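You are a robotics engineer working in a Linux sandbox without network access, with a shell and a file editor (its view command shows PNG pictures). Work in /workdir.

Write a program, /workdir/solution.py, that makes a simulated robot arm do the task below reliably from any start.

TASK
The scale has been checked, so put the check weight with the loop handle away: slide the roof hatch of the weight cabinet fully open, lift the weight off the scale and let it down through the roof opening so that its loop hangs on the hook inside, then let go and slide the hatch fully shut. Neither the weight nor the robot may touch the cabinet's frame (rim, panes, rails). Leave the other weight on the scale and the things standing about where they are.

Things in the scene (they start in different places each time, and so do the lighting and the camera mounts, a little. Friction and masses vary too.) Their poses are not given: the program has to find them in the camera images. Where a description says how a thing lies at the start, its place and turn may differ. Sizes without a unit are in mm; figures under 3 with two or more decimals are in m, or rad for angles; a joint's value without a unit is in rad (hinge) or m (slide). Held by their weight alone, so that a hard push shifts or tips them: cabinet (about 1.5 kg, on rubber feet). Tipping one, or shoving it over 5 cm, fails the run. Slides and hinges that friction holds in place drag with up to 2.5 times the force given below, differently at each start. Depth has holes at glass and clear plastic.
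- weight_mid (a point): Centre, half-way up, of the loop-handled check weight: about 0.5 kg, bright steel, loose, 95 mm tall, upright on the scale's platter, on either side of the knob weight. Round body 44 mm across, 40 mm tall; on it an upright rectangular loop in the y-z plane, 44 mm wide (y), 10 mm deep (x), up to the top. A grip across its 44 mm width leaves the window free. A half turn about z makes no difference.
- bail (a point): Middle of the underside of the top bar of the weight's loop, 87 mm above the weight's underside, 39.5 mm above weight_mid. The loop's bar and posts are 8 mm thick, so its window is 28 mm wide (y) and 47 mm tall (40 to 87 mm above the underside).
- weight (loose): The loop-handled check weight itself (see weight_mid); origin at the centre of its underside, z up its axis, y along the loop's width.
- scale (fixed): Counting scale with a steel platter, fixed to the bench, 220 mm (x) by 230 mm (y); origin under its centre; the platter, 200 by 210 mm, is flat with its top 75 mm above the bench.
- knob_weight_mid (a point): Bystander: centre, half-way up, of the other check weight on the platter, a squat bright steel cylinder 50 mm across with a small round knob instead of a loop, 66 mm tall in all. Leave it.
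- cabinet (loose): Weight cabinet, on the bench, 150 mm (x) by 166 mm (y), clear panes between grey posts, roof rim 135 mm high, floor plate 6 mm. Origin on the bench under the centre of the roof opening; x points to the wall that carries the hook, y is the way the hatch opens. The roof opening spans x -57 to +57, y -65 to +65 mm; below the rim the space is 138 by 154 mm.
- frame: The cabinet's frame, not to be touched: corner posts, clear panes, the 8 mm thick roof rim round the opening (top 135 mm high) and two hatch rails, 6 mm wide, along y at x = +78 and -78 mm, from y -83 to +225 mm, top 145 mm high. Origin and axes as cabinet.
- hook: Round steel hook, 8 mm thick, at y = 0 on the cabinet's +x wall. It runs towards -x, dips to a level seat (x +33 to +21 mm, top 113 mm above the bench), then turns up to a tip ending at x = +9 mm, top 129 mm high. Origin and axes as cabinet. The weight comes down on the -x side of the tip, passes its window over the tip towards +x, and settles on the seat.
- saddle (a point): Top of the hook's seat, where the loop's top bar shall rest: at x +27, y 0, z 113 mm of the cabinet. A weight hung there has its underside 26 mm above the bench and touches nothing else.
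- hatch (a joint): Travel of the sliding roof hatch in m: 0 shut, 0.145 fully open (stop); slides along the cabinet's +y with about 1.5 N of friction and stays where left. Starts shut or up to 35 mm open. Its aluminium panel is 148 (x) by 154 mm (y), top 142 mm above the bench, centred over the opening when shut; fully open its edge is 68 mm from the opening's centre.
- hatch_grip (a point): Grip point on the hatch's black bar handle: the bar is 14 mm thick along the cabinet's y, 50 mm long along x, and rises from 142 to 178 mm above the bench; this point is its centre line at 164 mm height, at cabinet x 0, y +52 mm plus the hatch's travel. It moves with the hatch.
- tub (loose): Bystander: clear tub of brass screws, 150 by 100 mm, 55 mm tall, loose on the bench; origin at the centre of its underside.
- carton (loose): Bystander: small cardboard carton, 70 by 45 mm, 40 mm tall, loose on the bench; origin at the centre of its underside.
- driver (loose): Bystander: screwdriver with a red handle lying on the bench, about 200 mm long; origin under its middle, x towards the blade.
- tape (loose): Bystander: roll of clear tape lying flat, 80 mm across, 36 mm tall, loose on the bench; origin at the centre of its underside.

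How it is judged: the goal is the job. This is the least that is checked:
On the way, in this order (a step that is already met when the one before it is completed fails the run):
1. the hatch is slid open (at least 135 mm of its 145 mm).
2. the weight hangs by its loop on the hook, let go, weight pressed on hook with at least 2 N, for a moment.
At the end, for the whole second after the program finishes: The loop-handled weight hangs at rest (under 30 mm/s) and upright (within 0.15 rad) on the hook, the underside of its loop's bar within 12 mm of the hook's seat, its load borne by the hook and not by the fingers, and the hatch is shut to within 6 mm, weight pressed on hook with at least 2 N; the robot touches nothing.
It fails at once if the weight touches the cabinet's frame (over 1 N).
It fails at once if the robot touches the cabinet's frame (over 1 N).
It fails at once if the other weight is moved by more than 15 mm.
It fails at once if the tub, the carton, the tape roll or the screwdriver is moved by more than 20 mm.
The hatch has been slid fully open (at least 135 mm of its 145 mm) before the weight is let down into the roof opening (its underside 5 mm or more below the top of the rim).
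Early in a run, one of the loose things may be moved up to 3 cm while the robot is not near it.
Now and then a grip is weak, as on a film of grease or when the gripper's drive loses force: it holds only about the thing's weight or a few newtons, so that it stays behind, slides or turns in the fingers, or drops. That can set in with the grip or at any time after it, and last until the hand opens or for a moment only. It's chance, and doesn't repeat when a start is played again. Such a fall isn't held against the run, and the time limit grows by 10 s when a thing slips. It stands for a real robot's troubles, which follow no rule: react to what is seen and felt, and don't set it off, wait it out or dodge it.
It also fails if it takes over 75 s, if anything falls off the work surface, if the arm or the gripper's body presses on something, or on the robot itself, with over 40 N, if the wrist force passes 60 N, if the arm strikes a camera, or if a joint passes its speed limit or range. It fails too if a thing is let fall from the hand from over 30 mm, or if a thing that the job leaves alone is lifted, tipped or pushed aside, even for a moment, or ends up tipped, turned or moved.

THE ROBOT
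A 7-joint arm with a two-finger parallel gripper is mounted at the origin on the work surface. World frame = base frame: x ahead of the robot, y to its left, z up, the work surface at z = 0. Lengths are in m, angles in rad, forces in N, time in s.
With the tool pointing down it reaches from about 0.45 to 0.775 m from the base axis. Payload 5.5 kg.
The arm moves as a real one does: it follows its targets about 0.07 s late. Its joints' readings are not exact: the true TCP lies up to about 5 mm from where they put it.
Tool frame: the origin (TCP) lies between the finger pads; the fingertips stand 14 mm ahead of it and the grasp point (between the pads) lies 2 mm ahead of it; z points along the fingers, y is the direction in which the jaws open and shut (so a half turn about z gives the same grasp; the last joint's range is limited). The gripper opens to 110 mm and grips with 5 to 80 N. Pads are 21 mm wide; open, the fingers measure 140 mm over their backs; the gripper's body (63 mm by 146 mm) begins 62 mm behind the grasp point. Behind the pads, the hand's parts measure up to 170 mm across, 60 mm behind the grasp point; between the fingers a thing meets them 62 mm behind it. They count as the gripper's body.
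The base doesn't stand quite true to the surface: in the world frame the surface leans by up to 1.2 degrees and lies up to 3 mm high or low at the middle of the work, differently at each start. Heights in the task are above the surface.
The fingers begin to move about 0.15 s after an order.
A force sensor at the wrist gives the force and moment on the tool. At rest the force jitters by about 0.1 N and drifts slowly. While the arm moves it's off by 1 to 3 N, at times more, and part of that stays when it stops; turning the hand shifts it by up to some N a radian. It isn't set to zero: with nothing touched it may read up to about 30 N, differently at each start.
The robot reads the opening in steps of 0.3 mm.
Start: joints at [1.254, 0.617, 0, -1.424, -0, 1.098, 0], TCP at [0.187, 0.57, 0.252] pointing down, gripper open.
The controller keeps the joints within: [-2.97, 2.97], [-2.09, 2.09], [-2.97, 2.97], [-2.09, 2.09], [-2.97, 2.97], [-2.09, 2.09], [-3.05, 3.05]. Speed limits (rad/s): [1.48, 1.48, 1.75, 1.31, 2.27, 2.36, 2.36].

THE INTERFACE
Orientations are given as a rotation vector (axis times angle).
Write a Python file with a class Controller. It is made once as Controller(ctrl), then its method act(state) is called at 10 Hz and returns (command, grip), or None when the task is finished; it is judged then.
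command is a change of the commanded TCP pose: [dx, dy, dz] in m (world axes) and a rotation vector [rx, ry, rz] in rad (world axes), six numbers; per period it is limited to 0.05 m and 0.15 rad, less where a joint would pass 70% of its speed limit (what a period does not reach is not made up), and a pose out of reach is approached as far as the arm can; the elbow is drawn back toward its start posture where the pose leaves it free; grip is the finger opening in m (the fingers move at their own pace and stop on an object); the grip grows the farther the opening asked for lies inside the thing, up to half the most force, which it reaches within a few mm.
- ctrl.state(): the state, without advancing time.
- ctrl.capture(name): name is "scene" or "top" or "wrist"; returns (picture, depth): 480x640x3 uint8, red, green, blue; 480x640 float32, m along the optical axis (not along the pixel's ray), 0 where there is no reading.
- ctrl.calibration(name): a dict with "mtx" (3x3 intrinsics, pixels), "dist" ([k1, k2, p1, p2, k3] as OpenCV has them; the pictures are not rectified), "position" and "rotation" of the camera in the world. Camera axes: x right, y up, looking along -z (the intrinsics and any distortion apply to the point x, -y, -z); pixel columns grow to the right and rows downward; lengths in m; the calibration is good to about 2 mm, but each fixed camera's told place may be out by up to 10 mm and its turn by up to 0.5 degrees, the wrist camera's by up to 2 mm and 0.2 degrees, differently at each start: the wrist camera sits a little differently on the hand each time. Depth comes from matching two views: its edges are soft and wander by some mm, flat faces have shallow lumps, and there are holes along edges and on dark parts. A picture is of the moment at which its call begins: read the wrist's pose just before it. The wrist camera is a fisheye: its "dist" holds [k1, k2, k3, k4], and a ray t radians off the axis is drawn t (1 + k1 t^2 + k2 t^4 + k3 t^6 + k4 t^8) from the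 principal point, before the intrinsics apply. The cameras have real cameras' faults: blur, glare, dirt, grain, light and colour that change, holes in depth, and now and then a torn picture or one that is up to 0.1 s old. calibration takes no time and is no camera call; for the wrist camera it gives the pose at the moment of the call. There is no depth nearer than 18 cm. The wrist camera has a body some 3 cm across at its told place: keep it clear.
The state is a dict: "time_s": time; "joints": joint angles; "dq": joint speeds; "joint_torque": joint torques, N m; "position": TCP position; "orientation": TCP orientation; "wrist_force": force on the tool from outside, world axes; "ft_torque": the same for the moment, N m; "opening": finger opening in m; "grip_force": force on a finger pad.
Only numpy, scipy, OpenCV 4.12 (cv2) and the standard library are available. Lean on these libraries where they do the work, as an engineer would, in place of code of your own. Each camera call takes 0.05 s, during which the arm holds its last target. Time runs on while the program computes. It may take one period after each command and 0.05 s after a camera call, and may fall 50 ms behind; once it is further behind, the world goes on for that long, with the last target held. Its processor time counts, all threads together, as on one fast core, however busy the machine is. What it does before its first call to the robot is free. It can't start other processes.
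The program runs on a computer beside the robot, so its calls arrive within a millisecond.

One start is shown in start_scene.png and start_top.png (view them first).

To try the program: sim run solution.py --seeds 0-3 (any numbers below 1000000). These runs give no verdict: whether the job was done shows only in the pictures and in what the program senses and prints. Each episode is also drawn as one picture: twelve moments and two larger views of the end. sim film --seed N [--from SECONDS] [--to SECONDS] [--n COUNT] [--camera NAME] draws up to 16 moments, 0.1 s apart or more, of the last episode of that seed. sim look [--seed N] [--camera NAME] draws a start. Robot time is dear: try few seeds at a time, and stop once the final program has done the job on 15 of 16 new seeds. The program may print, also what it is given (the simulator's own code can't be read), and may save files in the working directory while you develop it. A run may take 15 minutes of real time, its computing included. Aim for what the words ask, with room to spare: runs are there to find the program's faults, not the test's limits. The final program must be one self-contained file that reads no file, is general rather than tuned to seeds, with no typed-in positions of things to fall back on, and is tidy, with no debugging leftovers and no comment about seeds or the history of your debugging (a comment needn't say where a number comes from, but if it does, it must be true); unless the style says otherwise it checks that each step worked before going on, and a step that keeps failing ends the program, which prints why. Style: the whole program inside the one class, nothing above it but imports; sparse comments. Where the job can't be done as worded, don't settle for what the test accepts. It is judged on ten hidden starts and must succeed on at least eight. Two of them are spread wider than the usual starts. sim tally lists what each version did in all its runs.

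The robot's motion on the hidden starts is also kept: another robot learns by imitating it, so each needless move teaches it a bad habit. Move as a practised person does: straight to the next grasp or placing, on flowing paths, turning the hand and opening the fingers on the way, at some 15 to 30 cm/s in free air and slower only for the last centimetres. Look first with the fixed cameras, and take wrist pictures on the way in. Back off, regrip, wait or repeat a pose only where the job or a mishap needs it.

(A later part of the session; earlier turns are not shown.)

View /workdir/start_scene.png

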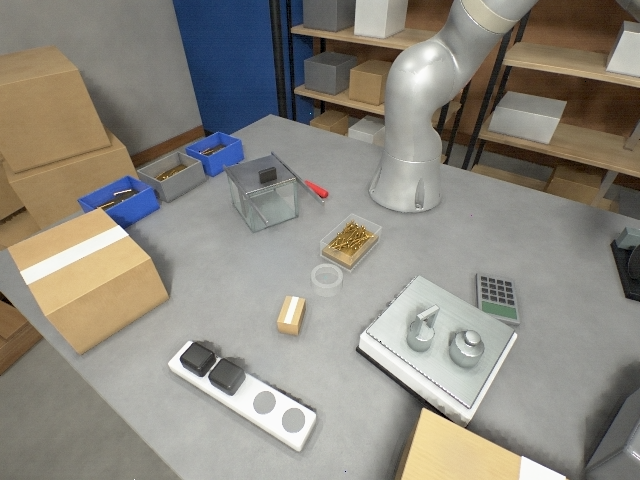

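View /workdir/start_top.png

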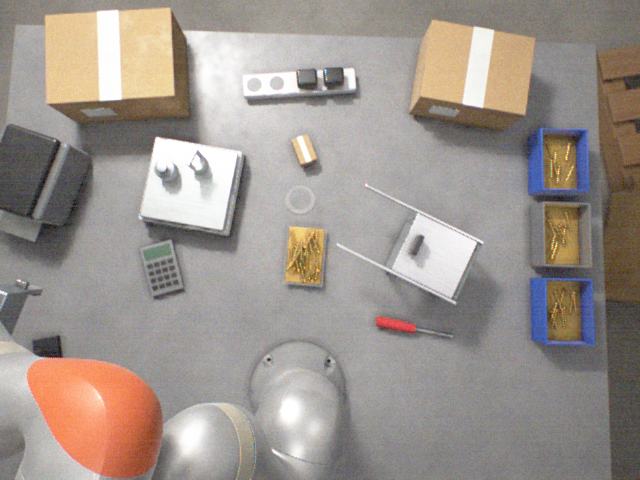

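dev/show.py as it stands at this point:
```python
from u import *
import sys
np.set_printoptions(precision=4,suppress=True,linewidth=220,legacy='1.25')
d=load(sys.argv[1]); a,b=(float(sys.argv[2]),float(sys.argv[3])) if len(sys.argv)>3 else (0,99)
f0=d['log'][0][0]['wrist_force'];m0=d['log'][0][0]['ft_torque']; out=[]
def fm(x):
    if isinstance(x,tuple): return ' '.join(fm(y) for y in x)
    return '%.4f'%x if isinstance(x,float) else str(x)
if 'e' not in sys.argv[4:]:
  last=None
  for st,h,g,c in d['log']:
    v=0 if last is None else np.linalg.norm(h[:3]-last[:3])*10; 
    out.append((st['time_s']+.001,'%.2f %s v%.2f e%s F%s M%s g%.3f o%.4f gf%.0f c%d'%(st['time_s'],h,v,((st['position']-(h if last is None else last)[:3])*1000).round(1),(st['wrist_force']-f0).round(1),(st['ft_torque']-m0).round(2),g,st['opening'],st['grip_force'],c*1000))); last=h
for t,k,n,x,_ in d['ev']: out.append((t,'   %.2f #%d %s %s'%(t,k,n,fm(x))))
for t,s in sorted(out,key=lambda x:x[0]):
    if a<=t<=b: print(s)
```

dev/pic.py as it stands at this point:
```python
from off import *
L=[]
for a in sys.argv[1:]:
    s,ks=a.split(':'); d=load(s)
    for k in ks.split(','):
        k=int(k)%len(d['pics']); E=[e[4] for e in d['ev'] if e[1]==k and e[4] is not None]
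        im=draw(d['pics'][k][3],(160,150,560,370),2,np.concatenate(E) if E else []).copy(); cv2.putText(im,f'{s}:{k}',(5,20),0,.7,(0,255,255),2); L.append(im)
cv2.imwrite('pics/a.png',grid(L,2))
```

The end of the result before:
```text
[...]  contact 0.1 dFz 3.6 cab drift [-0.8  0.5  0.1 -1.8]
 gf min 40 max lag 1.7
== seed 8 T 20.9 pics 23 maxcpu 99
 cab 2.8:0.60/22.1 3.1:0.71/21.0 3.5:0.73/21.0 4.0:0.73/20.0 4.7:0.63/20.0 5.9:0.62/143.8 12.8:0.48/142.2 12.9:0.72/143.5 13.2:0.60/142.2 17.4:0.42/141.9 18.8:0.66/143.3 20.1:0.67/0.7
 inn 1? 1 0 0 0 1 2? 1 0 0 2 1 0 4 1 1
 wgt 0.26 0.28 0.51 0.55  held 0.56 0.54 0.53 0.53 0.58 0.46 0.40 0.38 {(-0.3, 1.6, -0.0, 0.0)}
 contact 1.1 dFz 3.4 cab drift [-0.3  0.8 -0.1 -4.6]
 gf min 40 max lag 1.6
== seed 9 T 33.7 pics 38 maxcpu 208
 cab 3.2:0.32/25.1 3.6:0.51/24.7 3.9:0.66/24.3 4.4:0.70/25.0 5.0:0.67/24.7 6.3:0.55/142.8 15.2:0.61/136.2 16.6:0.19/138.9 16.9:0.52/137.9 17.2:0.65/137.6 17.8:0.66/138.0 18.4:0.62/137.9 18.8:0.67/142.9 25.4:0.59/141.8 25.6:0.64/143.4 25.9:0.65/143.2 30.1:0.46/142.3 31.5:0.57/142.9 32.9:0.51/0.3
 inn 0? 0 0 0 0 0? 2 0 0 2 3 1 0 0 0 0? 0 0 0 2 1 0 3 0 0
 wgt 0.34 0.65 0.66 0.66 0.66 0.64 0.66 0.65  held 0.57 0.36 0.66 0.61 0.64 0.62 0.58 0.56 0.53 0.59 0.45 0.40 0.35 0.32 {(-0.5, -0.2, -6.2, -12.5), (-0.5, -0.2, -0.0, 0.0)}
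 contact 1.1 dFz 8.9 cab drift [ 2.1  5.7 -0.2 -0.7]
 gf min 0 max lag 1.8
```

```bash
cd /workdir; python3 dev/show.py 9 9.2 21 | cut -c1-200; python3 dev/show.py 5 16.3 18.6 e;  python3 dev/show.py 4 4.7 4.9 e; python3 dev/pic.py 9:6,11,12,13,14,15 4:5 5:18
```

View /workdir/pics/a.png

```text
   9.20 #10 fit_weight 0.6585 [ 0.5101  0.2676  0.0772 -1.0038] 0.0000
   9.20 #10 fuse [ 0.5111  0.2679  0.069  -1.0038] [ 0.5113  0.2682  0.0692 -0.992 ] True
9.20 [ 0.5127  0.269   0.1919 -0.9845] v0.15 e[ 0.5  0.6 11.4] F[-0.5 -0.   2. ] M[ 0.26 -0.2  -0.1 ] g0.070 o0.0701 gf0 c75
9.35 [ 0.5124  0.2687  0.1791 -0.989 ] v0.13 e[0.4 0.4 9.6] F[-0.5  0.2  1.2] M[ 0.26 -0.21 -0.1 ] g0.070 o0.0701 gf0 c0
9.45 [ 0.5123  0.2686  0.1682 -0.9908] v0.11 e[0.2 0.2 8.5] F[-1.3 -0.7 -1.1] M[ 0.23 -0.17 -0.1 ] g0.070 o0.0701 gf0 c1
9.55 [ 0.5122  0.2686  0.1589 -0.9915] v0.09 e[0.1 0.  7.2] F[-0.3 -0.5 -0.7] M[ 0.24 -0.18 -0.1 ] g0.070 o0.0701 gf0 c1
9.65 [ 0.5121  0.2685  0.1509 -0.9918] v0.08 e[0.1 0.  6.2] F[-0.9 -0.2 -0.6] M[ 0.23 -0.18 -0.1 ] g0.070 o0.0701 gf0 c2
9.75 [ 0.5121  0.2685  0.1468 -0.9919] v0.04 e[0.1 0.  5.3] F[-0.8 -0.1  0.1] M[ 0.23 -0.18 -0.09] g0.070 o0.0701 gf0 c1
9.85 [ 0.512   0.2685  0.1462 -0.992 ] v0.01 e[-0.  -0.   2.8] F[-0.2 -0.6 -0.4] M[ 0.22 -0.19 -0.09] g0.070 o0.0701 gf0 c1
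9.95 [ 0.512   0.2685  0.1462 -0.992 ] v0.00 e[-0.1 -0.1  0.4] F[-0.4 -0.2 -1. ] M[ 0.24 -0.18 -0.1 ] g0.034 o0.0701 gf0 c0
10.05 [ 0.512   0.2685  0.1462 -0.992 ] v0.00 e[-0. -0. -0.] F[-0.7 -0.  -0.6] M[ 0.25 -0.19 -0.08] g0.034 o0.0701 gf0 c0
10.15 [ 0.512   0.2685  0.1462 -0.992 ] v0.00 e[ 0. -0. -0.] F[-0.7 -0.4 -0.7] M[ 0.24 -0.19 -0.09] g0.034 o0.0610 gf0 c0
   10.25 #11 fit_weight 0.5707 [ 0.5095  0.268   0.0745 -0.992 ] 0.0000
   10.25 #11 see_held {'x': -0.0005333333333333325, 'y': -0.00024999999999996726, 'z': -0.0, 'pitch': 0.0, 'slid': 0.0, 'seen': 0.5707066715229303}
10.25 [ 0.5121  0.2685  0.1492 -0.992 ] v0.03 e[ 0. -0. -0.] F[-0.2  0.1 -0.6] M[ 0.22 -0.17 -0.09] g0.034 o0.0437 gf40 c47
10.40 [ 0.5122  0.2685  0.1577 -0.992 ] v0.09 e[-0.2 -0.1 -2.1] F[-0.6 -0.3 -6.7] M[ 0.24 -0.16 -0.09] g0.034 o0.0437 gf40 c0
10.50 [ 0.5123  0.2686  0.1718 -0.992 ] v0.14 e[-0.3 -0.2 -5.8] F[-1.2 -0.3 -7.1] M[ 0.25 -0.17 -0.09] g0.034 o0.0437 gf40 c1
10.60 [ 0.5125  0.2687  0.191  -0.992 ] v0.19 e[-0.3 -0.2 -9.5] F[-0.8 -0.2 -6.9] M[ 0.24 -0.18 -0.11] g0.034 o0.0437 gf40 c2
10.70 [ 0.5127  0.2687  0.2117 -0.992 ] v0.21 e[ -0.3  -0.1 -12.9] F[-1.  -0.2 -7.5] M[ 0.24 -0.17 -0.1 ] g0.034 o0.0437 gf40 c2
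10.80 [ 0.5129  0.2688  0.2332 -0.992 ] v0.21 e[ -0.2  -0.1 -14. ] F[-0.6 -0.3 -6.5] M[ 0.25 -0.18 -0.09] g0.034 o0.0437 gf40 c1
10.90 [ 0.5131  0.2689  0.2509 -0.992 ] v0.18 e[ -0.2  -0.1 -14.4] F[ 0.8 -0.8 -4.5] M[ 0.27 -0.23 -0.1 ] g0.034 o0.0437 gf40 c3
   11.00 #12 fit_weight 0.3575 [ 0.509   0.2681  0.1632 -0.992 ] -0.0395
   11.00 #12 fit_weight 0.6579 [ 0.5091  0.2681  0.1553 -0.992 ] -0.0125
   11.00 #12 see_held {'x': -0.0005333333333333325, 'y': -0.00024999999999996726, 'z': -0.006240000000000023, 'pitch': -0.012500000000000004, 'slid': 0.006240000000000023, 'seen': 0.5707066715229303}
11.00 [ 0.5138  0.2664  0.2671 -0.9887] v0.16 e[ -0.1  -0.  -12. ] F[-0.2 -0.4 -5.5] M[ 0.26 -0.19 -0.1 ] g0.034 o0.0437 gf40 c74
11.15 [ 0.5138  0.2665  0.2641 -0.9889] v0.03 e[ -0.7   1.6 -10.6] F[-1.7 -0.1 -8.6] M[ 0.28 -0.13 -0.1 ] g0.034 o0.0437 gf40 c2
   11.25 #13 fit_weight 0.6076 [ 0.5096  0.2656  0.1887 -0.9891] -0.0125
   11.25 #13 see_held {'x': -0.0005333333333333325, 'y': -0.00024999999999996726, 'z': -0.006240000000000023, 'pitch': -0.012500000000000004, 'slid': 0.006240000000000023, 'seen': 0.5707066715229303}
11.25 [ 0.5136  0.2667  0.2556 -0.9892] v0.09 e[0.3 0.1 1.5] F[ 0.2 -0.8 -2. ] M[ 0.21 -0.24 -0.09] g0.034 o0.0437 gf40 c52
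11.40 [ 0.5134  0.2671  0.2438 -0.9897] v0.12 e[ 0.2 -0.2  5.3] F[-0.3 -0.7 -4.1] M[ 0.25 -0.2  -0.09] g0.034 o0.0437 gf40 c0
11.50 [ 0.5132  0.2674  0.2322 -0.9902] v0.12 e[ 0.1 -0.2  7.6] F[-0.5 -1.  -4.7] M[ 0.25 -0.19 -0.09] g0.034 o0.0437 gf40 c2
11.60 [ 0.513   0.2676  0.2209 -0.9906] v0.11 e[ 0.1 -0.3  7.5] F[-1.5 -1.3 -5.2] M[ 0.24 -0.18 -0.09] g0.034 o0.0437 gf40 c0
11.70 [ 0.5129  0.2679  0.2101 -0.9909] v0.11 e[ 0.  -0.3  7.2] F[-1.  -0.6 -6.3] M[ 0.25 -0.18 -0.1 ] g0.034 o0.0437 gf40 c1
11.80 [ 0.5127  0.2681  0.2    -0.9912] v0.10 e[ 0.  -0.2  6.9] F[-0.8  0.7 -5.6] M[ 0.24 -0.17 -0.1 ] g0.034 o0.0437 gf40 c2
   11.90 #14 fit_weight 0.6424 [ 0.5092  0.2672  0.1294 -0.991 ] -0.0158
   11.90 #14 see_held {'x': -0.0005333333333333325, 'y': -0.00024999999999996726, 'z': -0.006240000000000023, 'pitch': -0.012500000000000004, 'slid': 0.006240000000000023, 'seen': 0.5707066715229303}
11.90 [ 0.5126  0.2683  0.1907 -0.9915] v0.09 e[-0.  -0.2  6.5] F[-0.8 -0.8 -5.5] M[ 0.25 -0.18 -0.09] g0.034 o0.0437 gf40 c51
12.05 [ 0.5125  0.2684  0.1822 -0.9917] v0.08 e[ 0.  -0.1  5.7] F[-0.5 -0.7 -4.1] M[ 0.25 -0.21 -0.1 ] g0.034 o0.0437 gf40 c0
12.15 [ 0.5124  0.2685  0.1746 -0.9918] v0.08 e[-0.  -0.1  5.4] F[-1.   0.5 -6.2] M[ 0.23 -0.17 -0.1 ] g0.034 o0.0437 gf40 c0
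12.25 [ 0.5123  0.2685  0.1681 -0.9919] v0.07 e[-0.1 -0.1  4.8] F[-0.3 -0.7 -6.4] M[ 0.24 -0.16 -0.1 ] g0.034 o0.0437 gf40 c0
12.35 [ 0.5122  0.2685  0.1626 -0.992 ] v0.05 e[-0.1 -0.1  4.1] F[-0.5 -0.1 -5.4] M[ 0.24 -0.18 -0.1 ] g0.034 o0.0437 gf40 c0
12.45 [ 0.5122  0.2685  0.1582 -0.992 ] v0.04 e[-0.1 -0.1  3.4] F[-1.   0.2 -5.7] M[ 0.25 -0.18 -0.1 ] g0.034 o0.0437 gf40 c0
12.55 [ 0.5122  0.2685  0.1574 -0.992 ] v0.01 e[-0.1 -0.1  2.7] F[-0.5 -0.8 -5.7] M[ 0.25 -0.17 -0.09] g0.034 o0.0437 gf40 c0
12.65 [ 0.5121  0.2685  0.1566 -0.992 ] v0.01 e[-0.2 -0.1  0.3] F[-0.8 -0.3 -6.3] M[ 0.23 -0.16 -0.1 ] g0.034 o0.0437 gf40 c0
12.75 [ 0.5121  0.2685  0.1558 -0.992 ] v0.01 e[-0.1 -0.1  0.3] F[-0.7 -0.5 -5.5] M[ 0.24 -0.18 -0.1 ] g0.034 o0.0437 gf40 c0
12.85 [ 0.5121  0.2685  0.155  -0.992 ] v0.01 e[-0.1 -0.1  0.3] F[-0.9 -0.5 -5.6] M[ 0.26 -0.18 -0.1 ] g0.034 o0.0437 gf40 c1
12.95 [ 0.5121  0.2685  0.1542 -0.992 ] v0.01 e[-0.1 -0.1  0.3] F[-0.9 -0.5 -5.3] M[ 0.24 -0.18 -0.09] g0.034 o0.0437 gf40 c0
13.05 [ 0.5121  0.2685  0.1534 -0.992 ] v0.01 e[-0.1 -0.1  0.3] F[-0.9 -0.5 -5.4] M[ 0.24 -0.18 -0.1 ] g0.034 o0.0437 gf40 c0
13.15 [ 0.5121  0.2685  0.1526 -0.992 ] v0.01 e[-0.1 -0.1  0.3] F[-0.9 -0.6 -5.4] M[ 0.24 -0.19 -0.09] g0.034 o0.0437 gf40 c0
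13.25 [ 0.5121  0.2685  0.1518 -0.992 ] v0.01 e[-0.1 -0.1  0.3] F[-0.9 -1.1 -5.9] M[ 0.25 -0.17 -0.09] g0.034 o0.0437 gf40 c0
13.35 [ 0.5121  0.2685  0.151  -0.992 ] v0.01 e[-0.1 -0.1  0.3] F[-1.  -0.7 -5.7] M[ 0.25 -0.18 -0.1 ] g0.034 o0.0437 gf40 c0
13.45 [ 0.5121  0.2685  0.151  -0.992 ] v0.00 e[-0.1 -0.1  0.4] F[-2.3 -1.   7.9] M[-0.05  0.34 -0.11] g0.060 o0.0437 gf40 c0
13.55 [ 0.5121  0.2685  0.151  -0.992 ] v0.00 e[0.  0.  0.4] F[-3.3 -1.6 14.1] M[-0.29  0.73 -0.11] g0.060 o0.0437 gf40 c0
13.65 [ 0.5121  0.2685  0.151  -0.992 ] v0.00 e[0.1 0.  0.1] F[-0.9 -0.4 -0.7] M[ 0.23 -0.17 -0.1 ] g0.060 o0.0518 gf0 c0
13.75 [ 0.5121  0.2685  0.1541 -0.992 ] v0.03 e[-0. -0. -0.] F[-0.6 -0.6 -0.5] M[ 0.25 -0.18 -0.1 ] g0.060 o0.0590 gf0 c2
13.85 [ 0.5122  0.2685  0.1626 -0.992 ] v0.09 e[-0.1 -0.  -2. ] F[-0.5 -0.5 -1. ] M[ 0.24 -0.19 -0.1 ] g0.060 o0.0600 gf0 c2
13.95 [ 0.5123  0.2686  0.1766 -0.992 ] v0.14 e[-0.2 -0.1 -5.6] F[-0.7 -0.4 -0.6] M[ 0.23 -0.17 -0.1 ] g0.060 o0.0600 gf0 c0
14.05 [ 0.5125  0.2687  0.1957 -0.992 ] v0.19 e[-0.2 -0.1 -9.3] F[-0.4 -0.  -1. ] M[ 0.24 -0.18 -0.09] g0.060 o0.0600 gf0 c1
14.15 [ 0.5127  0.2687  0.2157 -0.992 ] v0.20 e[ -0.2  -0.1 -12.6] F[-0.7 -0.  -0.7] M[ 0.24 -0.19 -0.09] g0.060 o0.0600 gf0 c1
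14.25 [ 0.5129  0.2688  0.2357 -0.992 ] v0.20 e[ -0.1  -0.  -13.3] F[-1.3 -0.  -0.6] M[ 0.24 -0.19 -0.11] g0.060 o0.0600 gf0 c0
14.35 [ 0.5131  0.2689  0.2557 -0.992 ] v0.20 e[ -0.   -0.  -13.2] F[-0.2 -0.  -0.6] M[ 0.24 -0.2  -0.1 ] g0.060 o0.0600 gf0 c0
14.45 [ 0.5133  0.269   0.2754 -0.992 ] v0.20 e[ -0.   -0.  -13.2] F[-0.5 -0.4  0.2] M[ 0.25 -0.18 -0.1 ] g0.060 o0.0600 gf0 c0
14.55 [ 0.5135  0.269   0.291  -0.992 ] v0.16 e[ -0.   -0.  -13.1] F[ 0.6  0.5 -0.2] M[ 0.24 -0.19 -0.1 ] g0.060 o0.0600 gf0 c0
14.65 [ 0.5136  0.2691  0.301  -0.992 ] v0.10 e[  0.1   0.  -10.4] F[-0.4 -0.5  0.7] M[ 0.25 -0.19 -0.09] g0.060 o0.0600 gf0 c0
14.75 [ 0.5136  0.2691  0.3049 -0.992 ] v0.04 e[ 0.1  0.  -6.7] F[-0.6 -0.7  0.5] M[ 0.24 -0.19 -0.11] g0.060 o0.0600 gf0 c0
14.85 [ 0.5136  0.2691  0.3053 -0.992 ] v0.00 e[ 0.1  0.  -2.6] F[-0.5 -0.4  1.1] M[ 0.25 -0.18 -0.1 ] g0.060 o0.0600 gf0 c0
14.95 [ 0.5136  0.2691  0.3053 -0.992 ] v0.00 e[ 0.1  0.  -0.3] F[-0.3 -0.3  0.1] M[ 0.23 -0.18 -0.1 ] g0.110 o0.0600 gf0 c0
15.05 [ 0.5136  0.2691  0.3053 -0.992 ] v0.00 e[0. 0. 0.] F[-0.5 -0.3 -0. ] M[ 0.24 -0.18 -0.09] g0.110 o0.0600 gf0 c0
   15.15 #15 find_standing [ 0.5107  0.2666  0.0765 -1.0031]
   15.15 #15 fit_cabinet 0.6102 [ 0.6423 -0.225   0.     -0.3944] 0.1362
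   15.15 #15 fuse [ 0.6423 -0.225  -0.0062 -0.3944] [ 0.6436 -0.2263 -0.0052 -0.3882] True
15.15 [ 0.5152  0.2666  0.3051 -0.9872] v0.03 e[ 0. -0. -0.] F[-0.4 -0.1 -0.2] M[ 0.24 -0.18 -0.09] g0.110 o0.0691 gf0 c208
15.30 [ 0.5198  0.2595  0.3042 -0.9738] v0.08 e[-1.1  1.7  0.2] F[-0.8  0.3 -0.6] M[ 0.27 -0.16 -0.09] g0.110 o0.1069 gf0 c0
15.40 [ 0.5273  0.2478  0.3029 -0.9518] v0.14 e[-3.   4.7  0.5] F[-1.2  0.5 -0.5] M[ 0.28 -0.16 -0.1 ] g0.110 o0.1095 gf0 c1
15.50 [ 0.5377  0.2316  0.301  -0.9212] v0.19 e[-4.9  7.8  0.9] F[-1.7  0.6 -0.3] M[ 0.29 -0.17 -0.1 ] g0.110 o0.1099 gf0 c2
15.60 [ 0.5511  0.2109  0.2985 -0.8819] v0.25 e[-6.8 10.8  1.3] F[-1.3  0.9  0.6] M[ 0.3  -0.16 -0.11] g0.110 o0.1099 gf0 c2
15.70 [ 0.566   0.1876  0.2958 -0.8379] v0.28 e[-8.7 13.9  1.6] F[-1.2  0.2 -0.2] M[ 0.29 -0.16 -0.11] g0.110 o0.1099 gf0 c1
15.80 [ 0.581   0.1644  0.2931 -0.794 ] v0.28 e[-9.7 15.6  1.8] F[-1.1 -0.3  0.4] M[ 0.27 -0.16 -0.1 ] g0.110 o0.1099 gf0 c1
15.90 [ 0.5959  0.1411  0.2903 -0.75  ] v0.28 e[-9.7 15.5  1.8] F[-0.4 -1.4 -0.5] M[ 0.26 -0.16 -0.1 ] g0.110 o0.1099 gf0 c2
16.00 [ 0.6109  0.1179  0.2876 -0.706 ] v0.28 e[-9.7 15.5  1.8] F[-1.   0.5 -0.1] M[ 0.24 -0.16 -0.11] g0.110 o0.1099 gf0 c0
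16.10 [ 0.6259  0.0946  0.2849 -0.6621] v0.28 e[-9.7 15.5  1.8] F[-0.2  1.4 -0.4] M[ 0.25 -0.16 -0.11] g0.110 o0.1099 gf0 c0
16.20 [ 0.6408  0.0714  0.2822 -0.6181] v0.28 e[-9.7 15.5  1.8] F[-1.2 -0.3 -0.4] M[ 0.24 -0.15 -0.11] g0.110 o0.1099 gf0 c2
16.30 [ 0.6558  0.0481  0.2794 -0.5741] v0.28 e[-9.7 15.5  1.8] F[-0.8  0.1 -0.4] M[ 0.26 -0.15 -0.13] g0.080 o0.1099 gf0 c2
16.40 [ 0.6707  0.0249  0.2767 -0.5302] v0.28 e[-9.7 15.5  1.9] F[0.2 1.4 0.1] M[ 0.25 -0.14 -0.12] g0.080 o0.1099 gf0 c0
16.50 [ 0.6857  0.0016  0.274  -0.4862] v0.28 e[-9.7 15.5  1.9] F[-0.5 -0.3 -0.4] M[ 0.24 -0.13 -0.13] g0.080 o0.1007 gf0 c1
   16.60 #16 fit_cabinet 0.1910 [ 0.6502 -0.2267  0.     -0.3862] 0.1389
16.60 [ 0.6995 -0.0199  0.2709 -0.4455] v0.26 e[-9.7 15.5  1.9] F[ 0.2  0.1 -0.7] M[ 0.23 -0.13 -0.13] g0.080 o0.0828 gf0 c90
16.75 [ 0.7098 -0.036   0.2643 -0.4151] v0.20 e[-8.5 13.9  2. ] F[-2.5  3.1 -0.4] M[ 0.44 -0.03 -0.13] g0.080 o0.0802 gf0 c0
16.85 [ 0.7159 -0.0457  0.2542 -0.3968] v0.15 e[-6.7 10.9  4.5] F[ 0.4 -1.1  0.4] M[ 0.17 -0.14 -0.12] g0.080 o0.0799 gf0 c0
   16.95 #17 fit_cabinet 0.5214 [ 0.6475 -0.2227  0.     -0.3827] 0.1379
   16.95 #17 fuse [ 0.6474 -0.2227 -0.0053 -0.3827] [ 0.6455 -0.2248 -0.0054 -0.3853] True
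16.95 [ 0.7186 -0.0491  0.2408 -0.387 ] v0.14 e[-4.   6.4  6.6] F[-0.8 -1.3 -0.5] M[ 0.15 -0.15 -0.13] g0.080 o0.0799 gf0 c80
17.10 [ 0.7187 -0.049   0.2225 -0.3858] v0.18 e[-1.5  2.   8.5] F[-0.3 -0.   1.7] M[ 0.25 -0.11 -0.12] g0.080 o0.0799 gf0 c0
   17.20 #18 fit_cabinet 0.6526 [ 0.6468 -0.2216  0.     -0.3817] 0.1376
   17.20 #18 fuse [ 0.6467 -0.2216 -0.0051 -0.3817] [ 0.6461 -0.2229 -0.0051 -0.3835] True
17.20 [ 0.7192 -0.047   0.2051 -0.3844] v0.18 e[ 0.1 -0.1 12.1] F[-0.8 -0.7  0.7] M[ 0.19 -0.12 -0.13] g0.080 o0.0799 gf0 c94
17.35 [ 0.7193 -0.0462  0.1907 -0.3839] v0.14 e[-0.1 -1.4 11.2] F[-0.6 -1.7  2.2] M[ 0.19 -0.12 -0.13] g0.080 o0.0799 gf0 c2
17.45 [ 0.7193 -0.0459  0.1789 -0.3837] v0.12 e[-0.  -0.6  9.6] F[-0.6 -0.3  0.1] M[ 0.24 -0.09 -0.13] g0.080 o0.0799 gf0 c1
17.55 [ 0.7192 -0.0458  0.1692 -0.3836] v0.10 e[-0.  -0.2  7.8] F[-0.4 -0.8 -0.3] M[ 0.23 -0.09 -0.13] g0.080 o0.0799 gf0 c0
17.65 [ 0.7191 -0.0458  0.1618 -0.3835] v0.07 e[ 0.  -0.1  6.4] F[-0.6 -0.7 -0.4] M[ 0.22 -0.1  -0.13] g0.080 o0.0799 gf0 c0
   17.75 #19 fit_cabinet 0.6577 [ 0.6467 -0.2222  0.     -0.3815] 0.1380
   17.75 #19 fuse [ 0.6467 -0.2222 -0.0044 -0.3815] [ 0.6464 -0.2226 -0.0049 -0.3825] True
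17.75 [ 0.7191 -0.0455  0.1597 -0.3829] v0.02 e[-0.  -0.   4.9] F[-0.3 -0.6 -0.5] M[ 0.22 -0.09 -0.13] g0.080 o0.0799 gf0 c51
17.90 [ 0.7191 -0.0455  0.1597 -0.3829] v0.00 e[-0.  -0.2  1.2] F[-0.8 -0.5 -0.1] M[ 0.23 -0.1  -0.13] g0.015 o0.0799 gf0 c0
18.00 [ 0.7191 -0.0455  0.1597 -0.3829] v0.00 e[-0. -0. -0.] F[-0.6 -0.3 -0.4] M[ 0.22 -0.1  -0.13] g0.015 o0.0799 gf0 c0
18.10 [ 0.7191 -0.0455  0.1597 -0.3829] v0.00 e[ 0. -0. -0.] F[-0.8 -0.2 -0.1] M[ 0.22 -0.1  -0.12] g0.015 o0.0707 gf0 c0
18.20 [ 0.7191 -0.0455  0.1597 -0.3829] v0.00 e[ 0. -0. -0.] F[-0.4 -0.2 -0.2] M[ 0.22 -0.1  -0.13] g0.015 o0.0346 gf0 c0
18.30 [ 0.7191 -0.0455  0.1597 -0.3829] v0.00 e[ 0. -0. -0.] F[-0.6 -0.3 -0. ] M[ 0.21 -0.1  -0.13] g0.015 o0.0176 gf0 c0
   18.40 #20 fit_cabinet 0.6239 [ 0.6466 -0.2225  0.     -0.3816] 0.1379
   18.40 #20 fuse [ 0.6466 -0.2225 -0.0044 -0.3816] [ 0.6465 -0.2226 -0.0046 -0.382 ] True
18.40 [ 0.7203 -0.0427  0.1597 -0.3829] v0.03 e[ 0. -0. -0.] F[-0.4 -0.2  0. ] M[ 0.22 -0.1  -0.13] g0.015 o0.0156 gf0 c77
18.55 [ 0.7216 -0.0394  0.1597 -0.3829] v0.04 e[-0.7 -1.9  0. ] F[-0.7 -2.  -0.5] M[-0.33  0.07 -0.12] g0.015 o0.0153 gf2 c0
18.65 [ 0.7216 -0.0394  0.1597 -0.3829] v0.00 e[-1.  -2.5 -0. ] F[-2.1 -3.7 -0.9] M[-0.33  0.15 -0.13] g0.015 o0.0153 gf2 c0
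   18.75 #21 fit_cabinet 0.6703 [ 0.6464 -0.2219  0.     -0.382 ] 0.1429
   18.75 #21 fuse [ 0.6464 -0.2219 -0.0044 -0.382 ] [ 0.6464 -0.2222 -0.0045 -0.382 ] True
18.75 [ 0.7216 -0.0394  0.1597 -0.3829] v0.00 e[-0.1 -0.3 -0.1] F[-1.1 -2.7 -0.5] M[-0.27  0.07 -0.13] g0.070 o0.0153 gf2 c70
18.90 [ 0.7216 -0.0394  0.1597 -0.3829] v0.00 e[-0.1 -0.2 -0.1] F[-1.6 -2.6 -0.5] M[-0.22  0.09 -0.13] g0.070 o0.0153 gf1 c0
19.00 [ 0.7216 -0.0394  0.1627 -0.3829] v0.03 e[-0.  -0.1 -0. ] F[-0.4 -0.2 -0.2] M[ 0.22 -0.11 -0.13] g0.070 o0.0244 gf0 c0
19.10 [ 0.7217 -0.0394  0.1712 -0.3829] v0.09 e[-0.1 -0.  -2. ] F[-0.8 -0.6 -0.7] M[ 0.23 -0.09 -0.13] g0.070 o0.0587 gf0 c0
19.20 [ 0.7219 -0.0393  0.1852 -0.3829] v0.14 e[-0.2 -0.  -5.7] F[-1.2 -0.3 -1.1] M[ 0.23 -0.08 -0.12] g0.070 o0.0685 gf0 c0
19.30 [ 0.7221 -0.0392  0.2046 -0.3829] v0.19 e[-0.2 -0.  -9.3] F[-0.1 -0.3 -0.6] M[ 0.23 -0.09 -0.12] g0.070 o0.0698 gf0 c0
19.40 [ 0.7223 -0.0392  0.2257 -0.3829] v0.21 e[ -0.2  -0.  -12.8] F[-0.5 -0.5 -0.9] M[ 0.23 -0.1  -0.13] g0.070 o0.0701 gf0 c0
19.50 [ 0.7225 -0.0391  0.2429 -0.383 ] v0.17 e[ -0.1  -0.1 -14.1] F[-0.  -0.1 -0.7] M[ 0.23 -0.1  -0.13] g0.070 o0.0701 gf0 c0
19.60 [ 0.7205 -0.0359  0.2548 -0.3893] v0.13 e[  0.   -0.1 -11.4] F[-1.1 -0.8  0.4] M[ 0.23 -0.1  -0.13] g0.070 o0.0701 gf0 c0
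19.70 [ 0.7148 -0.0275  0.2632 -0.4063] v0.13 e[ 1.4 -2.1 -7.9] F[ 0.2 -0.7  0.1] M[ 0.19 -0.12 -0.12] g0.070 o0.0701 gf0 c0
19.80 [ 0.705  -0.0129  0.268  -0.4358] v0.18 e[ 3.7 -5.7 -5.6] F[ 0.6 -0.8  0.2] M[ 0.18 -0.13 -0.13] g0.070 o0.0701 gf0 c1
19.90 [ 0.6916  0.0068  0.2689 -0.4755] v0.24 e[ 6.6 -9.7 -3.2] F[ 0.3 -1.6  0.3] M[ 0.18 -0.15 -0.13] g0.070 o0.0701 gf0 c1
20.00 [ 0.6761  0.0296  0.269  -0.5217] v0.28 e[  9.  -13.   -0.6] F[-0.1 -1.4  0.3] M[ 0.18 -0.15 -0.14] g0.070 o0.0701 gf0 c0
20.10 [ 0.6605  0.0525  0.2691 -0.5681] v0.28 e[ 10.5 -15.   -0. ] F[ 0.4 -0.4 -1.3] M[ 0.21 -0.14 -0.12] g0.070 o0.0701 gf0 c0
20.20 [ 0.6448  0.0755  0.2692 -0.6145] v0.28 e[ 10.6 -15.   -0. ] F[ 0.4 -0.2 -0.1] M[ 0.24 -0.13 -0.13] g0.070 o0.0701 gf0 c1
20.30 [ 0.6292  0.0984  0.2693 -0.6609] v0.28 e[ 10.5 -15.   -0. ] F[-0.5  0.2 -1. ] M[ 0.25 -0.13 -0.12] g0.070 o0.0701 gf0 c1
20.40 [ 0.6136  0.1213  0.2694 -0.7073] v0.28 e[ 10.5 -15.   -0. ] F[-0.5  0.9  0.1] M[ 0.24 -0.14 -0.13] g0.070 o0.0701 gf0 c1
20.50 [ 0.598   0.1443  0.2695 -0.7537] v0.28 e[ 10.5 -15.   -0. ] F[ 0.5 -0.8 -0.1] M[ 0.25 -0.15 -0.13] g0.070 o0.0701 gf0 c2
20.60 [ 0.5823  0.1672  0.2696 -0.8001] v0.28 e[ 10.5 -15.   -0. ] F[-0.1  0.1 -0.9] M[ 0.24 -0.15 -0.12] g0.070 o0.0701 gf0 c2
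20.70 [ 0.5667  0.1901  0.2696 -0.8464] v0.28 e[ 10.5 -15.   -0. ] F[ 0.4  0.  -0.4] M[ 0.25 -0.16 -0.11] g0.070 o0.0701 gf0 c0
20.80 [ 0.5511  0.2131  0.2697 -0.8928] v0.28 e[ 10.5 -15.   -0. ] F[-0.5  0.3 -0.8] M[ 0.25 -0.17 -0.11] g0.070 o0.0701 gf0 c2
   20.90 #22 fit_weight 0.6559 [ 0.5108  0.2678  0.0765 -0.9294] 0.0000
   20.90 #22 fuse [ 0.5099  0.2708  0.0705 -0.9294] [ 0.51    0.2706  0.0705 -0.9318] False
20.90 [ 0.5357  0.2363  0.27   -0.8976] v0.28 e[ 10.5 -15.   -0. ] F[ 0.2  0.1 -0.2] M[ 0.26 -0.18 -0.11] g0.070 o0.0701 gf0 c107
   17.05 #19 fit_cabinet 0.4467 [ 0.6183 -0.1064  0.     -0.2029] 0.1416
   17.05 #19 fuse [ 0.6183 -0.1064 -0.002  -0.2029] [ 0.618  -0.1187 -0.0008 -0.205 ] True
   18.40 #20 fit_cabinet 0.5441 [ 0.6168 -0.1187  0.     -0.2043] 0.1444
   18.40 #20 fuse [ 0.6168 -0.1187 -0.0022 -0.2043] [ 0.6174 -0.1187 -0.0015 -0.2046] True
   4.85 #5 fit_cabinet 0.2732 [ 0.5816 -0.2484  0.      0.3931] 0.0327
   4.85 #5 fit_cabinet 0.2484 [ 0.5817 -0.2483  0.      0.3931] 0.0328
   4.85 #5 find_cabinet 0.3065 [ 0.5695 -0.2338  0.      0.3531]
   4.85 #5 fit_cabinet 0.2796 [ 0.5816 -0.2484  0.      0.3921] 0.0328
```

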